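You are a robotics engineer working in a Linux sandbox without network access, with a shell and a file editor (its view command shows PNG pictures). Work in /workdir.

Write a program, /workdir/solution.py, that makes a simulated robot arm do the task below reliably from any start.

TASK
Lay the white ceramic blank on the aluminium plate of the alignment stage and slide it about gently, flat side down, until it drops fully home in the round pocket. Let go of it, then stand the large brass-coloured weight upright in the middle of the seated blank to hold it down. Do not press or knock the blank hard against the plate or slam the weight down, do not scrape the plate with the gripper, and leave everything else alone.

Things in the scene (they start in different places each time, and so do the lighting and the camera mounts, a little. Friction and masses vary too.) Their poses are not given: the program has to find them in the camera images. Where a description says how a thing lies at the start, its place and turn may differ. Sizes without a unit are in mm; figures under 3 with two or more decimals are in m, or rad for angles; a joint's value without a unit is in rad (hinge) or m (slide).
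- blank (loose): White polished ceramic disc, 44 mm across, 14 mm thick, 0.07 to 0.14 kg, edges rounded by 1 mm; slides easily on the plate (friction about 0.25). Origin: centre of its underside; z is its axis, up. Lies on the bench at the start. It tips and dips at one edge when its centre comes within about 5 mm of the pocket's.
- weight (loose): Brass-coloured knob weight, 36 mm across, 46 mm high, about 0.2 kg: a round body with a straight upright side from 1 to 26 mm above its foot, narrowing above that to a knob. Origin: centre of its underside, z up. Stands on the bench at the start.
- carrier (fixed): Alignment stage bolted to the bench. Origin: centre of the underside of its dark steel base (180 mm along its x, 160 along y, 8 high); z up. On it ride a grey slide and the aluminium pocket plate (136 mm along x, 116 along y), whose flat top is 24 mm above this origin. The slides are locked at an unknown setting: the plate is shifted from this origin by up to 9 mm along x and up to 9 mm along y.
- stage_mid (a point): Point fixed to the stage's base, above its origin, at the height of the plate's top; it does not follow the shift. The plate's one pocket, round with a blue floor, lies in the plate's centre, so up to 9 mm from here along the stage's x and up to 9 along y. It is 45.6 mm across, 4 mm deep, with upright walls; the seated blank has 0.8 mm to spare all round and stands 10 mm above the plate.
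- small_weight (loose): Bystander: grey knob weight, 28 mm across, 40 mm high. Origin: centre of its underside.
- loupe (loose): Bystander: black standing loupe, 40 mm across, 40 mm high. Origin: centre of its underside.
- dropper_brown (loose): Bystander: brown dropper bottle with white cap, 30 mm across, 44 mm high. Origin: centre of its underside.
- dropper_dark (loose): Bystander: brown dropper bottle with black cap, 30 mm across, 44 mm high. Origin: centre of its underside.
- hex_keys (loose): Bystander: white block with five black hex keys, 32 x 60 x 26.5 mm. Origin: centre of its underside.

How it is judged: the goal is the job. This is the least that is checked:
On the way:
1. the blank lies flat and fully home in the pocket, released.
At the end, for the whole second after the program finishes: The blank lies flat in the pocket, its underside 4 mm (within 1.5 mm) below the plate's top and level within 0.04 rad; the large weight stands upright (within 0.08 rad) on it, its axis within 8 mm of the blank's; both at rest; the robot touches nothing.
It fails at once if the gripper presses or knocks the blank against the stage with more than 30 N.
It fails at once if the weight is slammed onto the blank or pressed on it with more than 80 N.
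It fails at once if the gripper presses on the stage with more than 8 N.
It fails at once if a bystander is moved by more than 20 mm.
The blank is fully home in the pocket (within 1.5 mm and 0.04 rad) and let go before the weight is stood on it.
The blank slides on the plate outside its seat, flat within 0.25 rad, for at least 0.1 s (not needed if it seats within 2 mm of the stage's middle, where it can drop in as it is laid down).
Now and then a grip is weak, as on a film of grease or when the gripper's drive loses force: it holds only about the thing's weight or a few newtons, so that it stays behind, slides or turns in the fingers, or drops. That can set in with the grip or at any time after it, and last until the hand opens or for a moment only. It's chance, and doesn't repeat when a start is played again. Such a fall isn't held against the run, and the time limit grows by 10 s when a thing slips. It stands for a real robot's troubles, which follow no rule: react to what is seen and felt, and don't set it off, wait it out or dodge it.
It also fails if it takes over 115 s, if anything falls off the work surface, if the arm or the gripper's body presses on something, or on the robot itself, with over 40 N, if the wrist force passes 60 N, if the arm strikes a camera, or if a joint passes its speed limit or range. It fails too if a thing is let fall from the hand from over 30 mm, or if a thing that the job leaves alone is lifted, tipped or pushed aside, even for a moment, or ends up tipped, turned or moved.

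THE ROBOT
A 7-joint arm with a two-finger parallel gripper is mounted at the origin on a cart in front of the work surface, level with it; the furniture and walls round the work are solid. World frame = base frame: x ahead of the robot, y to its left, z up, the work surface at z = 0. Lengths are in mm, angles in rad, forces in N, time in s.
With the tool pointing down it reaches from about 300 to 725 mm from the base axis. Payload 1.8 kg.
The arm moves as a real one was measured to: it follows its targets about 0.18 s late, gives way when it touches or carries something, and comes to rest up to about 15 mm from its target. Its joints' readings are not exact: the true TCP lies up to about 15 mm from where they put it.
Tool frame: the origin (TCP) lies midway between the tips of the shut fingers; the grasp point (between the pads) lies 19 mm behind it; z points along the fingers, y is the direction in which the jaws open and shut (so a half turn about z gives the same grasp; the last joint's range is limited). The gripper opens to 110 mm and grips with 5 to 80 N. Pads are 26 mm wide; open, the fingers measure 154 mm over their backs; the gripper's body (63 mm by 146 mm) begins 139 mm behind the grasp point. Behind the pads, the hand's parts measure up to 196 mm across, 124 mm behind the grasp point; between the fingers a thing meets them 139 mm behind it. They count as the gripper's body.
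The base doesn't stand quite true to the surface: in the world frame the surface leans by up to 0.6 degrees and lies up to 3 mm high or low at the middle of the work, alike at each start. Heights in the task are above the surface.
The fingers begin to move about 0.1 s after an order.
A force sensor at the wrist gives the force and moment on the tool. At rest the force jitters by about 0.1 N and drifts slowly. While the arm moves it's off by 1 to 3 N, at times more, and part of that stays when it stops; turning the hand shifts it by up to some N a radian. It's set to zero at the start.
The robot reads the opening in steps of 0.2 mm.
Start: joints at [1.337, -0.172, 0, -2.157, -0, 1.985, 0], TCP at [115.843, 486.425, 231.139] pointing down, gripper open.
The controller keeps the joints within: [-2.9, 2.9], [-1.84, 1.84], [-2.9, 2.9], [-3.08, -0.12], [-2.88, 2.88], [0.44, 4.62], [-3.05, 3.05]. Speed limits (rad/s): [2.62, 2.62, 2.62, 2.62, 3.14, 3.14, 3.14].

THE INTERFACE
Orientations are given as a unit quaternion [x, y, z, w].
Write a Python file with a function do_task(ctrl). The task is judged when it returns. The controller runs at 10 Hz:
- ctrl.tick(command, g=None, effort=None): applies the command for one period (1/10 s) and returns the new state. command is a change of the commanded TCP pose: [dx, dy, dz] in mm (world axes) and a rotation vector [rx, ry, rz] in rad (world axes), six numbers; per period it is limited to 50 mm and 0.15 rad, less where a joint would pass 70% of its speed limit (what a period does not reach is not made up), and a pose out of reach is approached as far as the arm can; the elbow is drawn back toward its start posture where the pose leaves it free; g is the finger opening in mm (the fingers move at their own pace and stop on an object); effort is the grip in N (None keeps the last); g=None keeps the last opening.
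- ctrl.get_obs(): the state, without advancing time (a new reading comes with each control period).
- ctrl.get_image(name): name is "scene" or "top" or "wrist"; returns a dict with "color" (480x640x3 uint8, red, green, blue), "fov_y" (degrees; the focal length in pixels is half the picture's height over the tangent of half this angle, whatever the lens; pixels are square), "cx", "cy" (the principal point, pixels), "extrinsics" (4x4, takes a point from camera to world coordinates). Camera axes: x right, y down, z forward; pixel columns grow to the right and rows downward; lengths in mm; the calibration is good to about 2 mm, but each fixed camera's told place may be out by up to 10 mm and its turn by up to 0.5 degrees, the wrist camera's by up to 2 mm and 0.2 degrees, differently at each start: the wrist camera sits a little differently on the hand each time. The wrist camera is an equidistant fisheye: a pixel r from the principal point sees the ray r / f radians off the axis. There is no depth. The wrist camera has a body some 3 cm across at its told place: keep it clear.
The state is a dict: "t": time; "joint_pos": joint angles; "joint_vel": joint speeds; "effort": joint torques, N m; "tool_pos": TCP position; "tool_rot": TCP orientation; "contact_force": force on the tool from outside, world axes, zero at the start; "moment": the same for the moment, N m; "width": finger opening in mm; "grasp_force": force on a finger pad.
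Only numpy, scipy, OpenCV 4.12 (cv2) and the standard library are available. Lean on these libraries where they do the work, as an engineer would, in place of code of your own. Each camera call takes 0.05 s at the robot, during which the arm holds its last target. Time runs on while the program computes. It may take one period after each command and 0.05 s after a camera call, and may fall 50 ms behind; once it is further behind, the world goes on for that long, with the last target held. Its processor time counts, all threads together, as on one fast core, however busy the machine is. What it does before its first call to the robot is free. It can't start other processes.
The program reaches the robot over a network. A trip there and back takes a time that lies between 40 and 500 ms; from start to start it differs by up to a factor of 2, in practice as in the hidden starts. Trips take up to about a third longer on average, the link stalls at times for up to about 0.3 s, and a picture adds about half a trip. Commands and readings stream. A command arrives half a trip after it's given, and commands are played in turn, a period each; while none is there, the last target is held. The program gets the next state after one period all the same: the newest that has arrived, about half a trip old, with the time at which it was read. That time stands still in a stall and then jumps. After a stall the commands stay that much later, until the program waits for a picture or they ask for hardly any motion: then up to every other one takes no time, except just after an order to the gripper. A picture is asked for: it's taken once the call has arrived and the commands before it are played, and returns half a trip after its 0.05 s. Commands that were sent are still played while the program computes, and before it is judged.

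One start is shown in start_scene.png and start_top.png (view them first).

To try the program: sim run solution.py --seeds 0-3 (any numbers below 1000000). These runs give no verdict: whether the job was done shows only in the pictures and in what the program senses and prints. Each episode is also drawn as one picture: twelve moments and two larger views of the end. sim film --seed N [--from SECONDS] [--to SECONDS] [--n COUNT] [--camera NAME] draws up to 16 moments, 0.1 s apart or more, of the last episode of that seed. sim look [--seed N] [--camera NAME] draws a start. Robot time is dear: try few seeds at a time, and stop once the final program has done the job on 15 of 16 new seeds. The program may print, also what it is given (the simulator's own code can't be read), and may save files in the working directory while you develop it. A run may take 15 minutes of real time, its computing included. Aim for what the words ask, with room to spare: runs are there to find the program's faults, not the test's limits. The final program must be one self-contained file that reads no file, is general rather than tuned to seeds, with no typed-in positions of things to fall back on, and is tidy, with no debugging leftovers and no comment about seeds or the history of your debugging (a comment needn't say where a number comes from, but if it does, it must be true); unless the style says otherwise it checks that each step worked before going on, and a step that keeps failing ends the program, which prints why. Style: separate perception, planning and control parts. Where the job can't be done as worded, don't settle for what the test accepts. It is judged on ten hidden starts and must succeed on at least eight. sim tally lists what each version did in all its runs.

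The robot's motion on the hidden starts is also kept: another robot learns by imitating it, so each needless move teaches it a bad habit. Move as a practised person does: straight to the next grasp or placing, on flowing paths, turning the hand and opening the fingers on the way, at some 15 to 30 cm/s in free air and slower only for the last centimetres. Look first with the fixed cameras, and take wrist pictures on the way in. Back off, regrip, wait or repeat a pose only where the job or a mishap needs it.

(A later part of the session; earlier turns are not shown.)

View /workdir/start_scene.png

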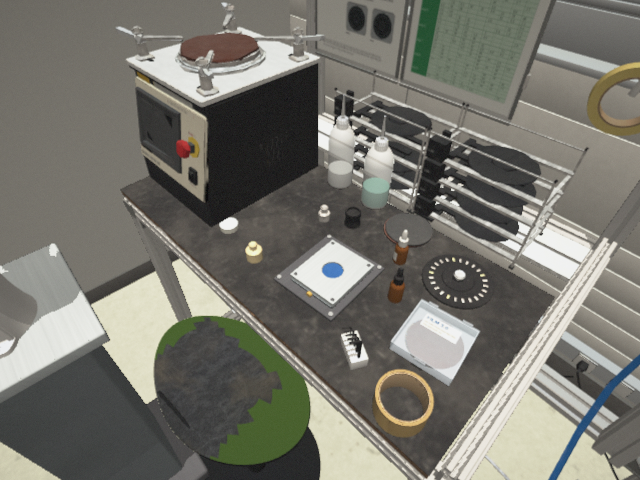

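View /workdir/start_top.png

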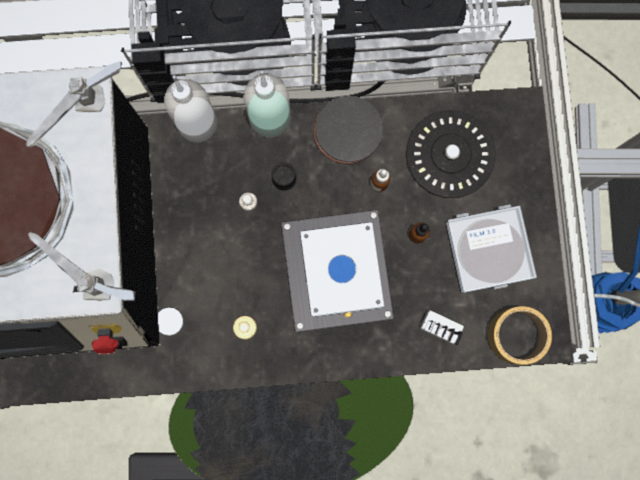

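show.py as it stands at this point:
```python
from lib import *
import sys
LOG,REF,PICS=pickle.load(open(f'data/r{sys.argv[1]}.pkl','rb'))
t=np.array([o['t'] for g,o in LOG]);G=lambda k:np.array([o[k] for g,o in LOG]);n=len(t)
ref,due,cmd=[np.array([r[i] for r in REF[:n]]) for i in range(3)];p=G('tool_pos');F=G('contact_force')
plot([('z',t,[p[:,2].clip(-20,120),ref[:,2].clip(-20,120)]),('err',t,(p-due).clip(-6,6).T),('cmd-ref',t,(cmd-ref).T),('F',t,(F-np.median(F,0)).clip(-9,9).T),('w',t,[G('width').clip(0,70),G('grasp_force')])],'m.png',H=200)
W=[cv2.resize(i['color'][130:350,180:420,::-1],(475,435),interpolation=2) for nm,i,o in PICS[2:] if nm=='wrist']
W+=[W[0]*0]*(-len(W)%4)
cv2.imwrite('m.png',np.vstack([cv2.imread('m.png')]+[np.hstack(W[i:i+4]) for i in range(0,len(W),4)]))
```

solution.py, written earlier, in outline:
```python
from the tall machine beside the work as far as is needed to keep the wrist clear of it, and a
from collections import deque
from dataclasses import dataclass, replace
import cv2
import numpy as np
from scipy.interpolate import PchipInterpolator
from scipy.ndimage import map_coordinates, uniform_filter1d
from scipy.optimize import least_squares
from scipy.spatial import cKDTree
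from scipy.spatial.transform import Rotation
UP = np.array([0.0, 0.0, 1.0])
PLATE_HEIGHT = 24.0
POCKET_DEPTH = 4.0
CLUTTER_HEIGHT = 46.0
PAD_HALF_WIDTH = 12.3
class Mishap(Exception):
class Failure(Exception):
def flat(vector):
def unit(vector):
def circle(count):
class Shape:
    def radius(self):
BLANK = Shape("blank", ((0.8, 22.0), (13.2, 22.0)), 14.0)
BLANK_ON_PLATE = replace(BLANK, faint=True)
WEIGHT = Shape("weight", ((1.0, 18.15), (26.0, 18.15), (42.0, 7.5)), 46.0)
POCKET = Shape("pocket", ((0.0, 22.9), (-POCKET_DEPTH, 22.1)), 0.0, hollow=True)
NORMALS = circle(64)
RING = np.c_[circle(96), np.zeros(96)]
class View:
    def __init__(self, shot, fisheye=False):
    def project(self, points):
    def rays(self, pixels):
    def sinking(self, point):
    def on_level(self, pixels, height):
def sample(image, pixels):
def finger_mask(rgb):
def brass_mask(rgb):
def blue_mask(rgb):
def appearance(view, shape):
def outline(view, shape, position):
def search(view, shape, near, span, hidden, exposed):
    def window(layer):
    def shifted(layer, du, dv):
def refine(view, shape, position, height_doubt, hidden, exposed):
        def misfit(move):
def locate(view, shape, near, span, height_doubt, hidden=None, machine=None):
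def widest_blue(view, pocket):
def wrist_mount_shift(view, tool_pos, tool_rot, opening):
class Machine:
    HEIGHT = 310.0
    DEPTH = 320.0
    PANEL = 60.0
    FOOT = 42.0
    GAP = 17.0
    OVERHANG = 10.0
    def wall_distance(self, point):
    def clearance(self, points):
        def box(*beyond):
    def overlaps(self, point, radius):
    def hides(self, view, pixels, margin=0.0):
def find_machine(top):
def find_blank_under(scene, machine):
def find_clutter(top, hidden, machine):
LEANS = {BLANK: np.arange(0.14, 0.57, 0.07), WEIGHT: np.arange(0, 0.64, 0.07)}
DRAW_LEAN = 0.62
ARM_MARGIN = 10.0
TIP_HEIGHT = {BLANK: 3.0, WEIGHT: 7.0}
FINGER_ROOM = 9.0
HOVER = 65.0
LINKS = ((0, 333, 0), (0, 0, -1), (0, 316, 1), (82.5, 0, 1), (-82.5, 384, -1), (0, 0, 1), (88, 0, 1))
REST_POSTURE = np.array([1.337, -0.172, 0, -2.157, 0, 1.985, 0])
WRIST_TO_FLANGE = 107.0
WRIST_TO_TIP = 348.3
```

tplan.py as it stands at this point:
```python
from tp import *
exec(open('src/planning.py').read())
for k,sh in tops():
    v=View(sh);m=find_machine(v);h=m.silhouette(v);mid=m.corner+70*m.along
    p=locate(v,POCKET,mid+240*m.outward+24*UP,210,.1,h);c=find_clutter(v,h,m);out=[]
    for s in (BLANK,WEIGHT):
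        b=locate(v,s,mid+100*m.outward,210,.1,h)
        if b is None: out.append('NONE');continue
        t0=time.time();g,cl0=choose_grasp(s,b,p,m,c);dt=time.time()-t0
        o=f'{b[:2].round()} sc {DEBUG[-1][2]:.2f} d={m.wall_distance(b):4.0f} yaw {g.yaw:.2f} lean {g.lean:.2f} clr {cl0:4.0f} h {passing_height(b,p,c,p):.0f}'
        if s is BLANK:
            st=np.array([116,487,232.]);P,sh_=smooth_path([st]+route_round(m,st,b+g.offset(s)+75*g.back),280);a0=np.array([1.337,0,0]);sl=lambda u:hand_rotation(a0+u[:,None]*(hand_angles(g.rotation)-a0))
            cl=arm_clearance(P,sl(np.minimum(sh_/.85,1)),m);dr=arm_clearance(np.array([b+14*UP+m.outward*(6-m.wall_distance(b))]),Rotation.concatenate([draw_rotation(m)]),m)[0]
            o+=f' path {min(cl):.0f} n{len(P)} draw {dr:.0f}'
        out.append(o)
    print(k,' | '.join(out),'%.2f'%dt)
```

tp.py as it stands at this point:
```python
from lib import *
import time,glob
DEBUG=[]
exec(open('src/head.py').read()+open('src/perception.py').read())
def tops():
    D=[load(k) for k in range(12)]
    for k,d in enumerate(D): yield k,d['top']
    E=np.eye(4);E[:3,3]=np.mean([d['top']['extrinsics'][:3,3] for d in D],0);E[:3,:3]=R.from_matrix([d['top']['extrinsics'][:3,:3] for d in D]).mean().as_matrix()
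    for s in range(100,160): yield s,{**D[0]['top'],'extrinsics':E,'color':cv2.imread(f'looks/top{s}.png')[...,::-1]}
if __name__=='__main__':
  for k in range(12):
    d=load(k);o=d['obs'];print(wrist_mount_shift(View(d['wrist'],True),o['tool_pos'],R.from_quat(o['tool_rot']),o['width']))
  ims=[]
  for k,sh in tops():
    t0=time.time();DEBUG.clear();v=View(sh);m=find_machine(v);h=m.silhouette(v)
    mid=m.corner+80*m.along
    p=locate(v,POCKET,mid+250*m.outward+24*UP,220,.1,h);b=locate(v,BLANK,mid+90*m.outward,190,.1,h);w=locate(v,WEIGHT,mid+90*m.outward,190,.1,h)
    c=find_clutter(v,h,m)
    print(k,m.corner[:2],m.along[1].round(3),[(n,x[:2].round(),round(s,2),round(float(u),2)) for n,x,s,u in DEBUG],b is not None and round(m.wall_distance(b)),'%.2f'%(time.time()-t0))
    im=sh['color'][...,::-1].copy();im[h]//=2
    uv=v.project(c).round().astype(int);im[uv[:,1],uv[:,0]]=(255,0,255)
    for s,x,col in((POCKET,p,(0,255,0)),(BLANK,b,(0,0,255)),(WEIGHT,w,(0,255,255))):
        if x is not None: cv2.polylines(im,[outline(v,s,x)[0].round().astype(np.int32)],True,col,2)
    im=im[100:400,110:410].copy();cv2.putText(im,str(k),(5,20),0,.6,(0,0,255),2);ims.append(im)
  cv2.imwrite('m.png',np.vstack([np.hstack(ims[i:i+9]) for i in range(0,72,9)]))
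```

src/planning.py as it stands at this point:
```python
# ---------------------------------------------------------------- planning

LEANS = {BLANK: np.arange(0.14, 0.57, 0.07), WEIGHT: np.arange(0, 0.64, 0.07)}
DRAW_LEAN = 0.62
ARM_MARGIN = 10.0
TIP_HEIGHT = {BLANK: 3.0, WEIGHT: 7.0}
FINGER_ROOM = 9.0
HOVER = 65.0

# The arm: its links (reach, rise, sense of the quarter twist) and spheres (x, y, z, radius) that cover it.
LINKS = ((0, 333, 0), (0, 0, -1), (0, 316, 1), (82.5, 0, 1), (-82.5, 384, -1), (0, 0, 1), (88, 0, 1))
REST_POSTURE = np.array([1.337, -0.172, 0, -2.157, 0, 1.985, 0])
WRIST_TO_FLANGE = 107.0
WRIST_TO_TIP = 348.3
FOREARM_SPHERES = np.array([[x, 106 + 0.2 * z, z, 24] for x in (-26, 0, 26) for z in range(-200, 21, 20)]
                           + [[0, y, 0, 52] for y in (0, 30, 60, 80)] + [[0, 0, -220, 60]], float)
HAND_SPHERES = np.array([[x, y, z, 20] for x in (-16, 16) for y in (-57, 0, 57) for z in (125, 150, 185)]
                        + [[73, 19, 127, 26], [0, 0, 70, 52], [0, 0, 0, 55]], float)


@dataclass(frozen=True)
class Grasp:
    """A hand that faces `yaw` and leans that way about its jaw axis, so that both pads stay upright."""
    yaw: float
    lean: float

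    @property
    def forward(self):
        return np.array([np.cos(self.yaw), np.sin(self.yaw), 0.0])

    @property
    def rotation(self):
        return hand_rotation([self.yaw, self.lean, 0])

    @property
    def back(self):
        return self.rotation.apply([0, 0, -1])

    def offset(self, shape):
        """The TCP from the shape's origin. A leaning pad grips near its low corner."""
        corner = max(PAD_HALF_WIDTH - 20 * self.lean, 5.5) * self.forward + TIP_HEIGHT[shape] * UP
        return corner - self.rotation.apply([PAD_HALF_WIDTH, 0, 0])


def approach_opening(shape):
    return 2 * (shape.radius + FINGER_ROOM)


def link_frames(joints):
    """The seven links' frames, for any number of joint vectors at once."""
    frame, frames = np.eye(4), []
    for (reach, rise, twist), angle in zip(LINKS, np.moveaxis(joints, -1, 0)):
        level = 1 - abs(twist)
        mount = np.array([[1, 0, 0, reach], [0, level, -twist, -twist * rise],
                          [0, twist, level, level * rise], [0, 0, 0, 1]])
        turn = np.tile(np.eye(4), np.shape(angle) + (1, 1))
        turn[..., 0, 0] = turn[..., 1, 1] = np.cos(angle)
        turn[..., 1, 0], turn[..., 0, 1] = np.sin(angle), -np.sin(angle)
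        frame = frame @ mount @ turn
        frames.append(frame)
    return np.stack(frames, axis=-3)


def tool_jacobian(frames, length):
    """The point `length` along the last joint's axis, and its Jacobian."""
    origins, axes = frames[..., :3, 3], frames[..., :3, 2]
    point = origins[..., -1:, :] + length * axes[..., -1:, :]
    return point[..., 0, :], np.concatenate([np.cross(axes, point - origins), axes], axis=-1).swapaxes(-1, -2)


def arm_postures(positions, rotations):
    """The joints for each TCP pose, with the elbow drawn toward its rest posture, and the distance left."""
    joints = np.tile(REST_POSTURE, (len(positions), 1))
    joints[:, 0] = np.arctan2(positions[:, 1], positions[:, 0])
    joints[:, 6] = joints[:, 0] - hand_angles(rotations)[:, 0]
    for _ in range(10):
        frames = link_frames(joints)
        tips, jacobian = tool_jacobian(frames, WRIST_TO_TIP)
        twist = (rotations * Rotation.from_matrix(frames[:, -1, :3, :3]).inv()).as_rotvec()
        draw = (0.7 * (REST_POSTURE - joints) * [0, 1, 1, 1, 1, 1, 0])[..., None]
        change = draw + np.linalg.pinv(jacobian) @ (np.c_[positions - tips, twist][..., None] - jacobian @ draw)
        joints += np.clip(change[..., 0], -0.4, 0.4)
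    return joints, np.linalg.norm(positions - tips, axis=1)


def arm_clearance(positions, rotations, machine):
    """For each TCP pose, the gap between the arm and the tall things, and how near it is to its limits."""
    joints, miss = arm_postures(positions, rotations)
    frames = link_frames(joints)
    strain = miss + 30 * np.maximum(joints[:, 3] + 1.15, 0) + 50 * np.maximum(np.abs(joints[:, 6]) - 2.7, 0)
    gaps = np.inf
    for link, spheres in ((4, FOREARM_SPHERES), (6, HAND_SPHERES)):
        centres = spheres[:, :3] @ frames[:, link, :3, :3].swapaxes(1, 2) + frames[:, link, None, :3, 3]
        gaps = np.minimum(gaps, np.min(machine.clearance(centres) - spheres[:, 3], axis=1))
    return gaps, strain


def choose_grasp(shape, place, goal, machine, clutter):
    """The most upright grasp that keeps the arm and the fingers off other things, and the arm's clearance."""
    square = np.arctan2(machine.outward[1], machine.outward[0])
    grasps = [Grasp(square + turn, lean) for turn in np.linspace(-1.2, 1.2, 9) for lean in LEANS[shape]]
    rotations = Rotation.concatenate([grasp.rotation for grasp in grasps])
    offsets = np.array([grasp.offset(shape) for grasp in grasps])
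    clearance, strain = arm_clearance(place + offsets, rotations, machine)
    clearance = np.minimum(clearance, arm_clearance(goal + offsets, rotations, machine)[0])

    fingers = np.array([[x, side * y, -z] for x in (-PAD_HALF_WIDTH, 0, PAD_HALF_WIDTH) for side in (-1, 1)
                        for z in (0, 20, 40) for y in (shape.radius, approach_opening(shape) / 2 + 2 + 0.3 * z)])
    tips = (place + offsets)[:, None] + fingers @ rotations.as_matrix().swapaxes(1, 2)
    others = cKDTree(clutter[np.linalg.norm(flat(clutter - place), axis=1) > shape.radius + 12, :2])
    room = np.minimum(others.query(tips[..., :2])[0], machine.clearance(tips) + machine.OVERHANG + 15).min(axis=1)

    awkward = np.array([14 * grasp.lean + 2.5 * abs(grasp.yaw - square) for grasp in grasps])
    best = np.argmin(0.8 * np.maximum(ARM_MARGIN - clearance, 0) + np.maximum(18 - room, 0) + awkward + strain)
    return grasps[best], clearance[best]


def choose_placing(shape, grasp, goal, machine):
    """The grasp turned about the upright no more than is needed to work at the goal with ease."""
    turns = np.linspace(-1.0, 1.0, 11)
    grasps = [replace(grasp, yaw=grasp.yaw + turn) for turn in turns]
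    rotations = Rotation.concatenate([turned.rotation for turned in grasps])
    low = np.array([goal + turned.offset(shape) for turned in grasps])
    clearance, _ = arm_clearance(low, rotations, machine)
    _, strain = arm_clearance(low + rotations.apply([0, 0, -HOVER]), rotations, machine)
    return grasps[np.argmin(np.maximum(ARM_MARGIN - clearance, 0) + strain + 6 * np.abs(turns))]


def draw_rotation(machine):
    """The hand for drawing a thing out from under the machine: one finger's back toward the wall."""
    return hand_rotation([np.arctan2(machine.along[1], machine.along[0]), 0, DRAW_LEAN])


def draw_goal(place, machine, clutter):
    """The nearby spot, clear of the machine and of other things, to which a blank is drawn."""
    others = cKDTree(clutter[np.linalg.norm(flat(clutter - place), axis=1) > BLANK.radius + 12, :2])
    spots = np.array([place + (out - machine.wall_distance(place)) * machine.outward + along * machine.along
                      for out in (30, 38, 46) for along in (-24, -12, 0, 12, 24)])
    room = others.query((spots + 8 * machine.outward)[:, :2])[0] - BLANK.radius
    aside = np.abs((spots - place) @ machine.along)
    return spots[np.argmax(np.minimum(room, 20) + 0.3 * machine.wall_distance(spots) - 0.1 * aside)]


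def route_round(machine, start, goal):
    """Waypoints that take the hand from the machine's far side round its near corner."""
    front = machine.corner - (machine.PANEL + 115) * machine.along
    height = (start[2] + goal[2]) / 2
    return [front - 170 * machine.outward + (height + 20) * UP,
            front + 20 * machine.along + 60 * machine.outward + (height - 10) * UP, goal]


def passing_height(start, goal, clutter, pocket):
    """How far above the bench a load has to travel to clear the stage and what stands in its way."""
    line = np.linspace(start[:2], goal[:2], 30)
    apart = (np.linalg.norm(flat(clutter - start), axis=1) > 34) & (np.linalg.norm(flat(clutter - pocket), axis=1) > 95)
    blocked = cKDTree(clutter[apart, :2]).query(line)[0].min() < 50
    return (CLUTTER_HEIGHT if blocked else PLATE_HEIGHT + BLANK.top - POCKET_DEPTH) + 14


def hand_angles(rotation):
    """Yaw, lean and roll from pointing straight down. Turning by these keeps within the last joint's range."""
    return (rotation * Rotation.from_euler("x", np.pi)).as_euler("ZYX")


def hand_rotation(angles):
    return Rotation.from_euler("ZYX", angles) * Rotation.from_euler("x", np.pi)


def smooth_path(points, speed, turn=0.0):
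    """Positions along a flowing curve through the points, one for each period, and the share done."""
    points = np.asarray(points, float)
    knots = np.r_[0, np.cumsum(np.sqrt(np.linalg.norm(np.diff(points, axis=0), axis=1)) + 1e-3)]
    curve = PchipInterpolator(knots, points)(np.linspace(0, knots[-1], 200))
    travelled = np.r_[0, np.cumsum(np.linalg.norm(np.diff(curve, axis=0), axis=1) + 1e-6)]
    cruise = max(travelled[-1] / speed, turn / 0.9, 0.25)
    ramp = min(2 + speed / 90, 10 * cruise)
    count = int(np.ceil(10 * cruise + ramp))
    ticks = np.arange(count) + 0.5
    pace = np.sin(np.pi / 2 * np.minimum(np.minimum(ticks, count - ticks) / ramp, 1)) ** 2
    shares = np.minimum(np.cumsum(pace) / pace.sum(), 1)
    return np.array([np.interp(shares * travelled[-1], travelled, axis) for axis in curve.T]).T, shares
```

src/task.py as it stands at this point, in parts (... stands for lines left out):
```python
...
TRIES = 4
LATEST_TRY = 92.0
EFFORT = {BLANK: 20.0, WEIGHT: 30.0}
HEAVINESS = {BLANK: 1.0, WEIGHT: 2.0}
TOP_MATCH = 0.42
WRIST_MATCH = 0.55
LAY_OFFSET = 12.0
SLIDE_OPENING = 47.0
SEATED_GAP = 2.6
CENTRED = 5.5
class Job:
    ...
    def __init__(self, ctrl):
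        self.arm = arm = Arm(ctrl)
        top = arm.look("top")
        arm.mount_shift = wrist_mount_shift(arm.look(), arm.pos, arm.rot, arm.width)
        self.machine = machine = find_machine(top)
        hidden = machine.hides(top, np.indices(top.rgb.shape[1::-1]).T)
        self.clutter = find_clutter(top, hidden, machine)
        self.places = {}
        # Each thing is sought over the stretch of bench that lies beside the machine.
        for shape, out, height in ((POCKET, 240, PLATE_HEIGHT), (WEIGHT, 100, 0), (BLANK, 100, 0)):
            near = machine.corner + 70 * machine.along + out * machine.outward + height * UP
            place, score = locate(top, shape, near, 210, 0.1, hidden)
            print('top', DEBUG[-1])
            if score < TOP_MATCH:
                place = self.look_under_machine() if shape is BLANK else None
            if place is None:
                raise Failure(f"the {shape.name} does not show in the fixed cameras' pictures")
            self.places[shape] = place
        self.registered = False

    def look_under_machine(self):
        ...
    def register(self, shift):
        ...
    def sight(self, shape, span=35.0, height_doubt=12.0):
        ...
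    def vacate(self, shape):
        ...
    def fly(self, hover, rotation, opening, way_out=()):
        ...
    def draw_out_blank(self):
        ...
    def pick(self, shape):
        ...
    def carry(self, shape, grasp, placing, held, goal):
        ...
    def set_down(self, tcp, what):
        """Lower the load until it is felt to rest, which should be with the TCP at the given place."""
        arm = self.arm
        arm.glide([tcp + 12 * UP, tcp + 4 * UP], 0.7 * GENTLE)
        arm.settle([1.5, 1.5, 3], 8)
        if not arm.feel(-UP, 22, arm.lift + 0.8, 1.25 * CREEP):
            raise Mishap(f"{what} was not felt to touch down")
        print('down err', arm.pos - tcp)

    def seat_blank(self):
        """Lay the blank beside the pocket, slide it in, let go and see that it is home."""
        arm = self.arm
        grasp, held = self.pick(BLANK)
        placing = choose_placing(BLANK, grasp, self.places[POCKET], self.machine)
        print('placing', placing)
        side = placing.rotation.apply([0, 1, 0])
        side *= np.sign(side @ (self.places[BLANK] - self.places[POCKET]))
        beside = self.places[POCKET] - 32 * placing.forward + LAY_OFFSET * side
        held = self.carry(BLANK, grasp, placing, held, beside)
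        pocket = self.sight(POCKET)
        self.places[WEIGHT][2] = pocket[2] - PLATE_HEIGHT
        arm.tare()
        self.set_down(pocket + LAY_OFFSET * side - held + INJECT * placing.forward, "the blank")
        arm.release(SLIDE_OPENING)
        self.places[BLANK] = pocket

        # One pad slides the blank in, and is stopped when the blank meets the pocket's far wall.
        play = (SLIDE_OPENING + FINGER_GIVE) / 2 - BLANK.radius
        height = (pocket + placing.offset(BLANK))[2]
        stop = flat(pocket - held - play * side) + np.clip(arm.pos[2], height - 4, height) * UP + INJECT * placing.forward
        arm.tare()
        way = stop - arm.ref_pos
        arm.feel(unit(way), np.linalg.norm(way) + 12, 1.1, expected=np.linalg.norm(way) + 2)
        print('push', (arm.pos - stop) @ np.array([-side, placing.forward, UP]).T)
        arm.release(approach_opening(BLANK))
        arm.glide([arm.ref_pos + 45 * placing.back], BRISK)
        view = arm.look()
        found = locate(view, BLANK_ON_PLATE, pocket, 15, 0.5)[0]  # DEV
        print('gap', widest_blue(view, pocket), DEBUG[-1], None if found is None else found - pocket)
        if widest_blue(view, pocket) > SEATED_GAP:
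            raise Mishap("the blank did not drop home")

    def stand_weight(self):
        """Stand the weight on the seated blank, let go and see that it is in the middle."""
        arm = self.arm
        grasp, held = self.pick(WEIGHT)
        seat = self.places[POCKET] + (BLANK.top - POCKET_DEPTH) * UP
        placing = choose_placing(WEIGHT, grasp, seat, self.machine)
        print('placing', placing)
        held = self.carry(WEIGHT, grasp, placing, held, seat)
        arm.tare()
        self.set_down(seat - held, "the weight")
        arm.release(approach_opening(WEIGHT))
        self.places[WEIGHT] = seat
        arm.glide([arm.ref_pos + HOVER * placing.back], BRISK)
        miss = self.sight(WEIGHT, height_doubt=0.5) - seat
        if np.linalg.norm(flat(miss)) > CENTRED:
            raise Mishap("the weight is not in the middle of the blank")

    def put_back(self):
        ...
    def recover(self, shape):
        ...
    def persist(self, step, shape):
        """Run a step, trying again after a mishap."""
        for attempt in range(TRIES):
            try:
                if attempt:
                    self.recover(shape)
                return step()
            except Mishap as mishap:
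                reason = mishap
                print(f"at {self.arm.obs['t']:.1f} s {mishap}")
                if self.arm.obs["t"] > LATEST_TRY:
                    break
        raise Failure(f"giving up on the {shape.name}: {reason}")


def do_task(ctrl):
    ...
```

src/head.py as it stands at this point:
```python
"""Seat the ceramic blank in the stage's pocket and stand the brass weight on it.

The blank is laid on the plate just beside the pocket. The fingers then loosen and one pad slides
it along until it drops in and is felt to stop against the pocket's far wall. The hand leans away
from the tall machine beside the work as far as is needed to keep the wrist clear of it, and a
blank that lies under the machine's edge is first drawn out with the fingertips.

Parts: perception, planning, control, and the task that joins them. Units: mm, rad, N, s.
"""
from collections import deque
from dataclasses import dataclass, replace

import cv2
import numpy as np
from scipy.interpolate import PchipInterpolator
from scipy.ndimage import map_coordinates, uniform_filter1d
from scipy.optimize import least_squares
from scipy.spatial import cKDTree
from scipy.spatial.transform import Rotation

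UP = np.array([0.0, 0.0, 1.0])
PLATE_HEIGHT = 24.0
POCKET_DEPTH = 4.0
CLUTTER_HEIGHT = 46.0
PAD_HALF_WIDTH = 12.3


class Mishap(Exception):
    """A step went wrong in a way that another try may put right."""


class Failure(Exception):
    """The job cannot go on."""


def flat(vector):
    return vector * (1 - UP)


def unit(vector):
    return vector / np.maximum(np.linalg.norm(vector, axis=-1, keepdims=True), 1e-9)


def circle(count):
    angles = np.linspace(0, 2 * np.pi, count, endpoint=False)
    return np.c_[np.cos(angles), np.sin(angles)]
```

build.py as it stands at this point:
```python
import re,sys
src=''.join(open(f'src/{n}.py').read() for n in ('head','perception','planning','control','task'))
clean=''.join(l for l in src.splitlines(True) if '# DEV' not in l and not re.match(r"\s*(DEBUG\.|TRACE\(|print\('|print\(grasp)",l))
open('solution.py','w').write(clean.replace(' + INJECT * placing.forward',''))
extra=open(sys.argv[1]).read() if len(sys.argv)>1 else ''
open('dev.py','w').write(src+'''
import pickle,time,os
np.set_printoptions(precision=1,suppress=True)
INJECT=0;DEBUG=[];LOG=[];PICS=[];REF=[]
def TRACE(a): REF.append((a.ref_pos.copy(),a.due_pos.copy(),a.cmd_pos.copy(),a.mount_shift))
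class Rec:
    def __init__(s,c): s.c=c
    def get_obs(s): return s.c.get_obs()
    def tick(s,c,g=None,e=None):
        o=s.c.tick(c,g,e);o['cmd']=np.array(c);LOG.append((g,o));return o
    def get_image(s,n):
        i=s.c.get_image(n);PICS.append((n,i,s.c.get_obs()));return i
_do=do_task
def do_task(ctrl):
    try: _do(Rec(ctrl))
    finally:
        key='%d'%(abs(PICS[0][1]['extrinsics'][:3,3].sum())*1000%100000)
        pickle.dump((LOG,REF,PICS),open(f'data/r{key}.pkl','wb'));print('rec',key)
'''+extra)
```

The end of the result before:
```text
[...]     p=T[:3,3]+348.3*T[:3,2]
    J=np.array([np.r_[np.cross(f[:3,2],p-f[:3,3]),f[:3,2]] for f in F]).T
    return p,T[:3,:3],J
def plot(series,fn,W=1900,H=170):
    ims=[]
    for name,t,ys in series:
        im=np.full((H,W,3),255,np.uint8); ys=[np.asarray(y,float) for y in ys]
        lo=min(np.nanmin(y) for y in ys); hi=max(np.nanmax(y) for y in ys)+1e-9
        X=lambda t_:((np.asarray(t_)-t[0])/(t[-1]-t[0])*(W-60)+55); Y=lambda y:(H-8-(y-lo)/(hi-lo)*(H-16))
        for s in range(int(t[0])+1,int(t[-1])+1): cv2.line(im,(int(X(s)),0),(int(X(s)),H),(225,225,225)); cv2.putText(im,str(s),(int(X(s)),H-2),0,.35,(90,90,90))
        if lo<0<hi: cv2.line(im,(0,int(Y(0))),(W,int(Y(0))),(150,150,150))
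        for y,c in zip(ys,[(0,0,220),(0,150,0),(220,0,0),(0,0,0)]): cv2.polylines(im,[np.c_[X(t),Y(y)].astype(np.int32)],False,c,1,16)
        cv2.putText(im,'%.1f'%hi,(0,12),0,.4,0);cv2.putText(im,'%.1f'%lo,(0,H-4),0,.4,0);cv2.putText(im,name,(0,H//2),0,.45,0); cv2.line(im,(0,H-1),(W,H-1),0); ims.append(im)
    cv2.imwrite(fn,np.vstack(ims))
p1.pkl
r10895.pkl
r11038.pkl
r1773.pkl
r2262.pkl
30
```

```bash
cd /workdir && python3 - <<'E'
def sub(f,a,b):
    s=open(f).read(); assert s.count(a)==1,(f,a,s.count(a)); open(f,'w').write(s.replace(a,b))
c='src/control.py';t='src/task.py';p='src/planning.py';h='src/head.py'
sub(p,'''def choose_placing(shape, grasp, goal, machine):
    """The grasp turned about the upright no more than is needed to work at the goal with ease."""
    turns = np.linspace(-1.0, 1.0, 11)
    grasps = [replace(grasp, yaw=grasp.yaw + turn) for turn in turns]
''','''def choose_placing(shape, grasp, yaw, goal, machine):
    """The grasp turned about the upright to as near the given yaw as lets the arm work at the goal with ease."""
    turns = np.linspace(-1.0, 1.0, 11)
    grasps = [replace(grasp, yaw=yaw + turn) for turn in turns]
''')
sub(t,"choose_placing(BLANK, grasp, self.places","choose_placing(BLANK, grasp, grasp.yaw, self.places")
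sub(t,'''        placing = choose_placing(WEIGHT, grasp, seat, self.machine)''','''        # The readings' error changes as the hand turns, so it faces the way it did when it saw the pocket.
        placing = choose_placing(WEIGHT, grasp, self.pocket_yaw, seat, self.machine)''')
sub(t,'''        pocket = self.sight(POCKET)
''','''        pocket, self.pocket_yaw = self.sight(POCKET), placing.yaw
''')
sub(t,'''        self.registered = False
''','''        self.registered = False
        self.pocket_yaw = None
''')
sub(t,"arm.feel(-UP, 22, arm.lift + 0.8, 1.25 * CREEP)","arm.feel(-UP, 28, 1.8, 1.25 * CREEP)")
sub(h,'''class Failure(''','''class Misplaced(Mishap):
    """A thing was let go off its mark, but where it stands is known."""


class Failure(''')
sub(t,'raise Mishap("the weight is not in the middle','raise Misplaced("the weight is not in the middle')
s=open(t).read()
a=s.index("        for attempt in range(TRIES)"); b=s.index("\n\ndef do_task")
s=s[:a]+'''        trouble = None
        for _ in range(TRIES):
            try:
                if trouble and not isinstance(trouble, Misplaced):
                    self.recover(shape)
                return step()
            except Mishap as mishap:
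                trouble = mishap
                print(f"at {self.arm.obs['t']:.1f} s {trouble}")
                if self.arm.obs["t"] > LATEST_TRY:
                    break
        raise Failure(f"giving up on the {shape.name}: {trouble}")
'''+s[b:]
s=s.replace("TRIES = 4","TRIES = 5")
open(t,'w').write(s)
E
python3 build.py
cat > tpath2.py <<'E'
from solution import *
import pickle
np.set_printoptions(precision=0,suppress=True,linewidth=200)
m=find_machine(View(pickle.load(open('data/r1773.pkl','rb'))[2][0][1])); print(m)
def chk(P,u,r0,r1,lf=0,yf=0):
  a0=hand_angles(r0);st=np.array([yf,lf,lf]);return arm_clearance(P,hand_rotation(a0+np.clip((u[:,None]-st)/(.95-st),0,1)*(hand_angles(r1)-a0)),m)[0]
Z=np.zeros((1,3));sq=np.arctan2(m.outward[1],m.outward[0])
for al in (-60,-40,-10,20,60,120,200):
 for wd in (0,25,55):
  w=m.corner+al*m.along+(wd-10)*m.outward; o=[]
  for p in ([534,-365,24],[640,-230,24],[500,-230,24]):
   p=np.array(p,float);g,c=choose_grasp(WEIGHT,w,p,m,Z)
   for yaw in (g.yaw,sq):
    pl=choose_placing(WEIGHT,g,yaw,p,m); off=max(30-wd,0)*m.outward
    P,u=smooth_path([w+g.offset(WEIGHT),w+44*UP+off+g.offset(WEIGHT),flat(p)+48*UP+pl.offset(WEIGHT)],170,abs(pl.yaw-g.yaw))
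    o.append(chk(P,u,g.rotation,pl.rotation).min())
   P,u=smooth_path([p+60*UP,w+g.offset(WEIGHT)+65/g.back[2]*g.back],280,abs(sq-g.yaw));o.append(chk(P,u,Grasp(sq,.2).rotation,g.rotation).min())
  print(al,wd,round(g.yaw-sq,1),round(g.lean,2),round(c),np.array(o).reshape(3,3).T.tolist().__repr__()[:0],*np.array(o).reshape(3,3).T)
E
python3 tpath2.py
```

```text
Machine(corner=array([481., -50.,   0.]), along=array([1., 0., 0.]), outward=array([ 0., -1.,  0.]))
-60 0 -0.9 0.35 10  [10.  3. 10.] [10. 10. 10.] [33. 16. 33.]
-60 25 0.0 0.21 9  [ 9. -9.  8.] [ 9. -9.  8.] [23. 12. 23.]
-60 55 -0.3 0.07 10  [ 11. -24.   6.] [ 11. -24.   4.] [23.  3. 24.]
-40 0 -0.6 0.49 19  [19. 20. 19.] [19. 20. 19.] [53. 32. 49.]
-40 25 -0.3 0.21 9  [  9. -10.   9.] [ 9. -9.  6.] [22. 11. 22.]
-40 55 -0.6 0.21 10  [ 11. -13.  11.] [ 11. -10.  11.] [36. 10. 31.]
-10 0 0.0 0.63 5  [5. 5. 5.] [5. 5. 5.] [67. 67. 64.]
-10 25 0.0 0.63 30  [30. 30. 30.] [30. 30. 30.] [90. 87. 64.]
-10 55 0.0 0.49 11  [11. 11. 11.] [11. 11. 11.] [62. 62. 62.]
20 0 0.0 0.63 4  [4. 4. 4.] [4. 4. 4.] [67. 67. 64.]
20 25 0.0 0.63 27  [27. 27. 27.] [27. 27. 27.] [90. 87. 64.]
20 55 0.0 0.56 32  [32. 32. 32.] [32. 32. 32.] [90. 87. 64.]
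60 0 0.0 0.63 6  [6. 6. 6.] [6. 6. 6.] [72. 72. 64.]
60 25 0.0 0.63 28  [28. 28. 28.] [28. 28. 28.] [92. 88. 64.]
60 55 0.0 0.49 10  [11. 11. 11.] [11. 11. 11.] [68. 68. 64.]
120 0 0.0 0.56 15  [15. 15. 15.] [15. 15. 15.] [68. 68. 62.]
120 25 0.0 0.49 13  [14. 13. 14.] [14. 13. 14.] [65. 65. 60.]
120 55 0.0 0.42 11  [12. 12. 12.] [12. 12. 12.] [64. 64. 59.]
200 0 0.0 0.56 23  [23. 23. 22.] [23. 23. 22.] [32. 32. 32.]
200 25 0.0 0.49 23  [23. 23. 23.] [23. 23. 23.] [35. 35. 35.]
200 55 0.0 0.42 23  [23. 23. 23.] [23. 23. 23.] [38. 38. 38.]
```

```bash
cd /workdir && python3 - <<'E'
def sub(f,a,b):
    s=open(f).read(); assert s.count(a)==1,(f,a,s.count(a)); open(f,'w').write(s.replace(a,b))
p='src/planning.py'
sub(p,'''    clearance = np.minimum(clearance, arm_clearance(goal + offsets, rotations, machine)[0])
''','''    for passed in (place + 0.2 * flat(goal - place) + 45 * UP, place + 0.4 * flat(goal - place) + 45 * UP, goal):
        clearance = np.minimum(clearance, arm_clearance(passed + offsets, rotations, machine)[0])
''')
sub(p,'''"""The most upright grasp that keeps the arm and the fingers off other things, and the arm's clearance."""''','''"""The most upright grasp that keeps arm and fingers off other things up to the goal, and the arm's clearance."""''')
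E
python3 build.py; python3 tpath2.py | head -9; python3 - <<'E'
import sys,time,os;sys.path.insert(0,'/workdir')
from tpath2 import *
t=time.process_time();choose_grasp(WEIGHT,w,p,m,Z);print(time.process_time()-t)
E
```

```text
Machine(corner=array([481., -50.,   0.]), along=array([1., 0., 0.]), outward=array([ 0., -1.,  0.]))
-60 0 -0.9 0.35 10  [10. 19. 10.] [10. 21. 10.] [33. 23. 33.]
-60 25 0.0 0.21 9  [ 9. 19.  8.] [ 9. 19.  8.] [23. 34. 23.]
-60 55 -0.3 0.07 10  [11. 12.  6.] [11. 11.  4.] [23. 31. 24.]
-40 0 -0.6 0.49 19  [19. 20. 19.] [19. 20. 19.] [53. 32. 49.]
-40 25 -0.3 0.21 9  [ 9. 17.  9.] [ 9. 17.  6.] [22. 47. 22.]
-40 55 -0.6 0.21 10  [11. 19. 11.] [11. 19. 11.] [36. 45. 31.]
-10 0 0.0 0.63 5  [5. 5. 5.] [5. 5. 5.] [67. 67. 64.]
-10 25 0.0 0.63 30  [30. 30. 30.] [30. 30. 30.] [90. 87. 64.]
Machine(corner=array([481., -50.,   0.]), along=array([1., 0., 0.]), outward=array([ 0., -1.,  0.]))
-60 0 -0.9 0.35 10  [10. 19. 10.] [10. 21. 10.] [33. 23. 33.]
-60 25 0.0 0.21 9  [ 9. 19.  8.] [ 9. 19.  8.] [23. 34. 23.]
-60 55 -0.3 0.07 10  [11. 12.  6.] [11. 11.  4.] [23. 31. 24.]
-40 0 -0.6 0.49 19  [19. 20. 19.] [19. 20. 19.] [53. 32. 49.]
-40 25 -0.3 0.21 9  [ 9. 17.  9.] [ 9. 17.  6.] [22. 47. 22.]
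-40 55 -0.6 0.21 10  [11. 19. 11.] [11. 19. 11.] [36. 45. 31.]
-10 0 0.0 0.63 5  [5. 5. 5.] [5. 5. 5.] [67. 67. 64.]
-10 25 0.0 0.63 30  [30. 30. 30.] [30. 30. 30.] [90. 87. 64.]
-10 55 0.0 0.49 11  [11. 11. 11.] [11. 11. 11.] [62. 62. 62.]
20 0 0.0 0.63 4  [4. 4. 4.] [4. 4. 4.] [67. 67. 64.]
20 25 0.0 0.63 27  [27. 27. 27.] [27. 27. 27.] [90. 87. 64.]
20 55 0.0 0.56 32  [32. 32. 32.] [32. 32. 32.] [90. 87. 64.]
60 0 0.0 0.63 6  [6. 6. 6.] [6. 6. 6.] [72. 72. 64.]
60 25 0.0 0.63 28  [28. 28. 28.] [28. 28. 28.] [92. 88. 64.]
60 55 0.0 0.49 10  [11. 11. 11.] [11. 11. 11.] [68. 68. 64.]
120 0 0.0 0.56 15  [15. 15. 15.] [15. 15. 15.] [68. 68. 62.]
120 25 0.0 0.49 13  [14. 13. 14.] [14. 13. 14.] [65. 65. 60.]
120 55 0.0 0.42 11  [12. 12. 12.] [12. 12. 12.] [64. 64. 59.]
200 0 0.0 0.56 23  [23. 23. 22.] [23. 23. 22.] [32. 32. 32.]
200 25 0.0 0.49 23  [23. 23. 23.] [23. 23. 23.] [35. 35. 35.]
200 55 0.0 0.42 23  [23. 23. 23.] [23. 23. 23.] [38. 38. 38.]
0.049577157999999955
```

```bash
cd /workdir && awk 'length>120{print FILENAME": "FNR}' solution.py; cat > ends.py <<'E'
import sys,glob,cv2,numpy as np,os
out=[]
for s in sys.argv[1:]:
    f=max(glob.glob(f'pics/film_*_{s}.png'),key=os.path.getmtime); im=cv2.imread(f)
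    a=cv2.resize(im[675+165:675+285,225:355],(390,360),interpolation=cv2.INTER_CUBIC)
    b=cv2.resize(np.hstack([im[40:200,80:250],im[490:650,980:1150]]),(765,360),interpolation=cv2.INTER_CUBIC)
    t=np.hstack([a,b]);cv2.putText(t,s,(5,25),0,.9,(0,0,255),2);out.append(t)
cv2.imwrite('e.png',np.vstack(out))
E
sim run solution.py --seeds 210-213 | grep -v drawn; python3 ends.py 210 211 212 213
```

View /workdir/e.png

```text
seed 210: ran (39.42 s, 0.4 s of it while the program computed)
  peaks (forces smoothed over 0.04 s; joint_speed as a share of its limit): {'wrist_N': 3.35, 'joint_speed': 0.42}
  printed:
    at 28.7 s the weight is not in the middle of the blank
    done: the blank is seated and the weight stands on it
seed 211: ran (29.79 s, 0.3 s of it while the program computed)
  peaks (forces smoothed over 0.04 s; joint_speed as a share of its limit): {'wrist_N': 5.27, 'joint_speed': 0.29}
  printed:
    done: the blank is seated and the weight stands on it
seed 212: ran (31.67 s, 0.34 s of it while the program computed)
  peaks (forces smoothed over 0.04 s; joint_speed as a share of its limit): {'wrist_N': 4.28, 'joint_speed': 0.38}
  printed:
    done: the blank is seated and the weight stands on it
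seed 213: ran (29.69 s, 0.26 s of it while the program computed)
  peaks (forces smoothed over 0.04 s; joint_speed as a share of its limit): {'wrist_N': 5.41, 'joint_speed': 0.42}
  printed:
    done: the blank is seated and the weight stands on it
4 run
```

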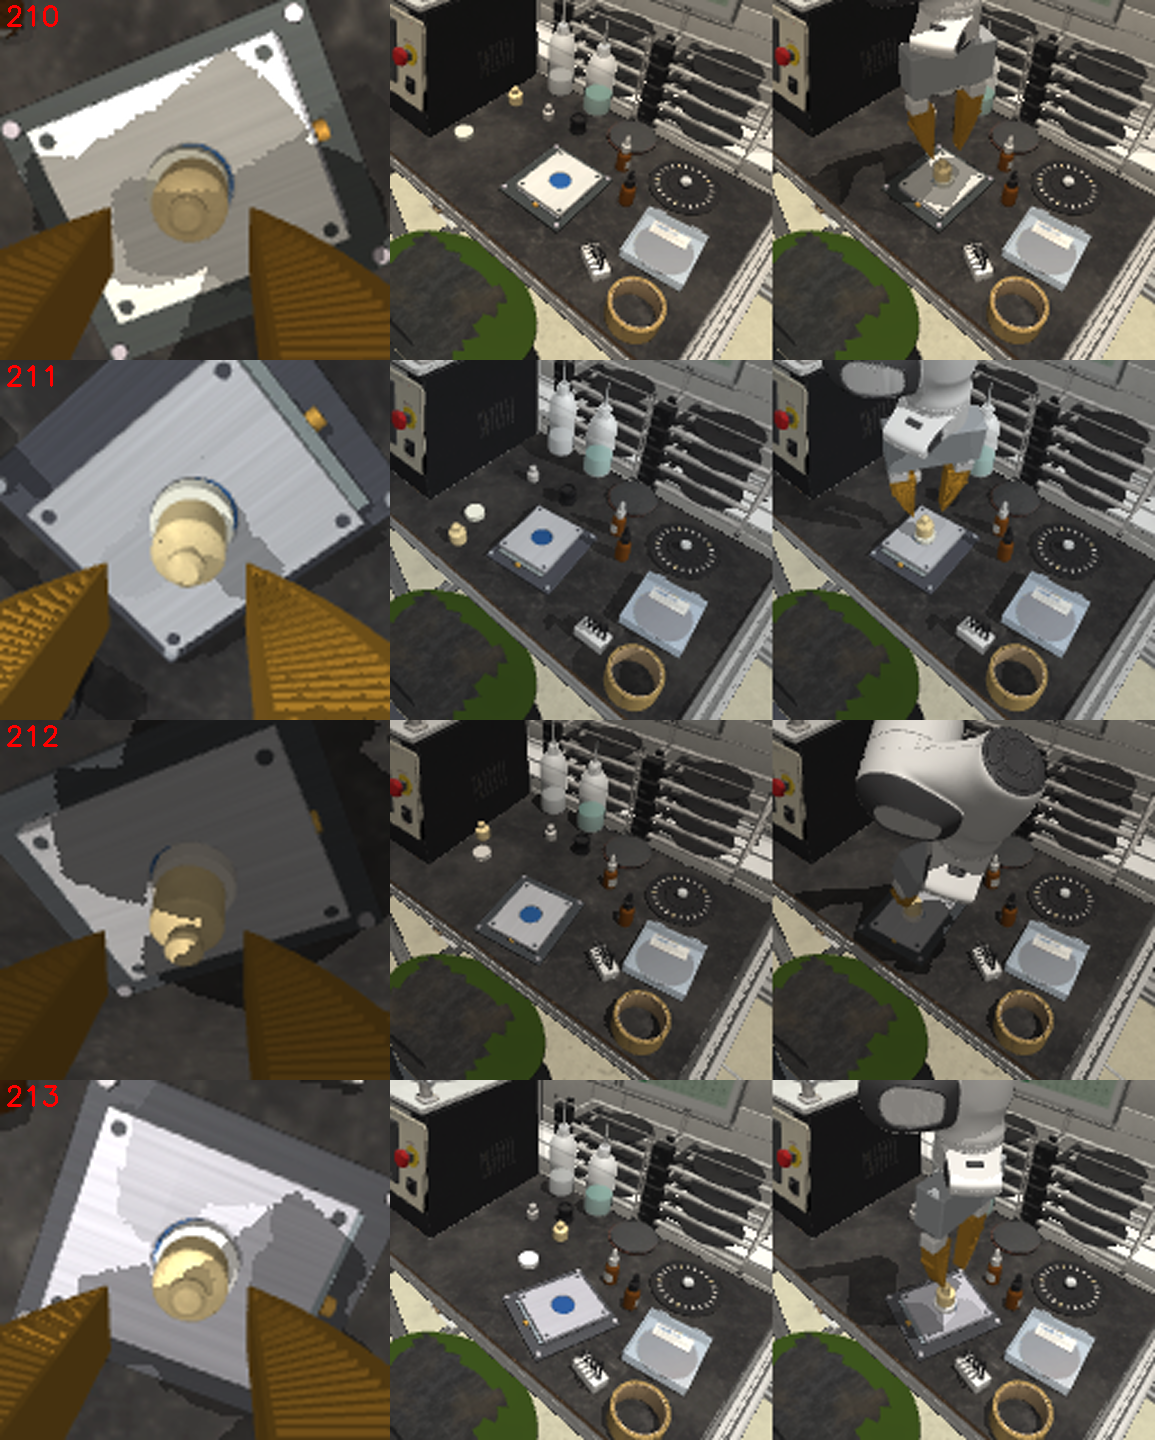

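```bash
cd /workdir && sim run dev.py --seeds 210 | sed 's/np.float64//g;s/array//g' | tee o.txt; python3 show.py $(awk '/rec /{print $2}' o.txt)
```

View /workdir/m.png

```text
seed 210: ran (39.42 s, 0.39 s of it while the program computed)
  peaks (forces smoothed over 0.04 s; joint_speed as a share of its limit): {'wrist_N': 3.65, 'joint_speed': 0.43}
  printed:
    top ('pocket', ([ 569.1, -362.5,   24. ]), 0.89)
    top ('weight', ([685.5, -80.4,   0. ]), 0.96)
    top ('blank', ([515. , -95.1,   0. ]), 0.98)
    Grasp(yaw=(-1.4919483711754638), lean=(0.56)) 13.128935645364706 36.314007198802955
    sight ('blank', ([512.3, -80.3,  -0. ]), 0.93) [511.7 -83.5   1.5] [-4.1 11.3  1.5]
    grip err [ 0.4 -0.4 -1.1] 39.599999999999994
    placing Grasp(yaw=(-1.8919483711754637), lean=(0.56))
    sight ('pocket', ([ 560.3, -352.3,   25.5]), 0.96) [ 560.9 -350.3   22.4] [-2.3  0.9 -3.1]
    down err [1.  0.2 1.3]
    push [ 0.5  0.1 -0. ]
    gap 2.0400221 ('blank', ([ 559.9, -353.7,   22.4]), 0.69) [-0.8 -2.  -0. ]
    Grasp(yaw=(-1.4919483711754638), lean=(0.42000000000000004)) 11.432349949770234 34.20532572988997
    sight ('weight', ([682.6, -68.2,  -1.6]), 0.7) [682.6 -73.7   3.7] [ 0.6 -5.9  5.3]
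    grip err [0.3 0.4 0.9] 31.68
    placing Grasp(yaw=(-1.8919483711754637), lean=(0.42000000000000004))
    down err [2.3 1.2 4.5]
    sight ('weight', ([ 564.9, -344. ,   32.4]), 0.92) [ 563.9 -345.5   32.2] [ 3.1  4.8 -0.2]
    at 28.9 s the weight is not in the middle of the blank
    Grasp(yaw=(-1.4919483711754638), lean=(0.0)) 77.14594107765937 301.6724808457308
    sight ('weight', ([ 564.4, -346.7,   32.2]), 0.97) [ 564.6 -347.1   31.5] [ 0.7 -1.6 -0.7]
    grip err [-0.4 -0.5  1.3] 32.669999999999995
    placing Grasp(yaw=(-1.8919483711754637), lean=(0.0))
    down err [-0.4 -0.6 -0.6]
    sight ('weight', ([ 560.8, -351. ,   32.4]), 0.97) [ 560.6 -351.1   32.4] [-0.3 -0.8 -0.1]
    done: the blank is seated and the weight stands on it
    rec 72237
seed 210 drawn, picture: /workdir/pics/film_50_210.png
1 run
```

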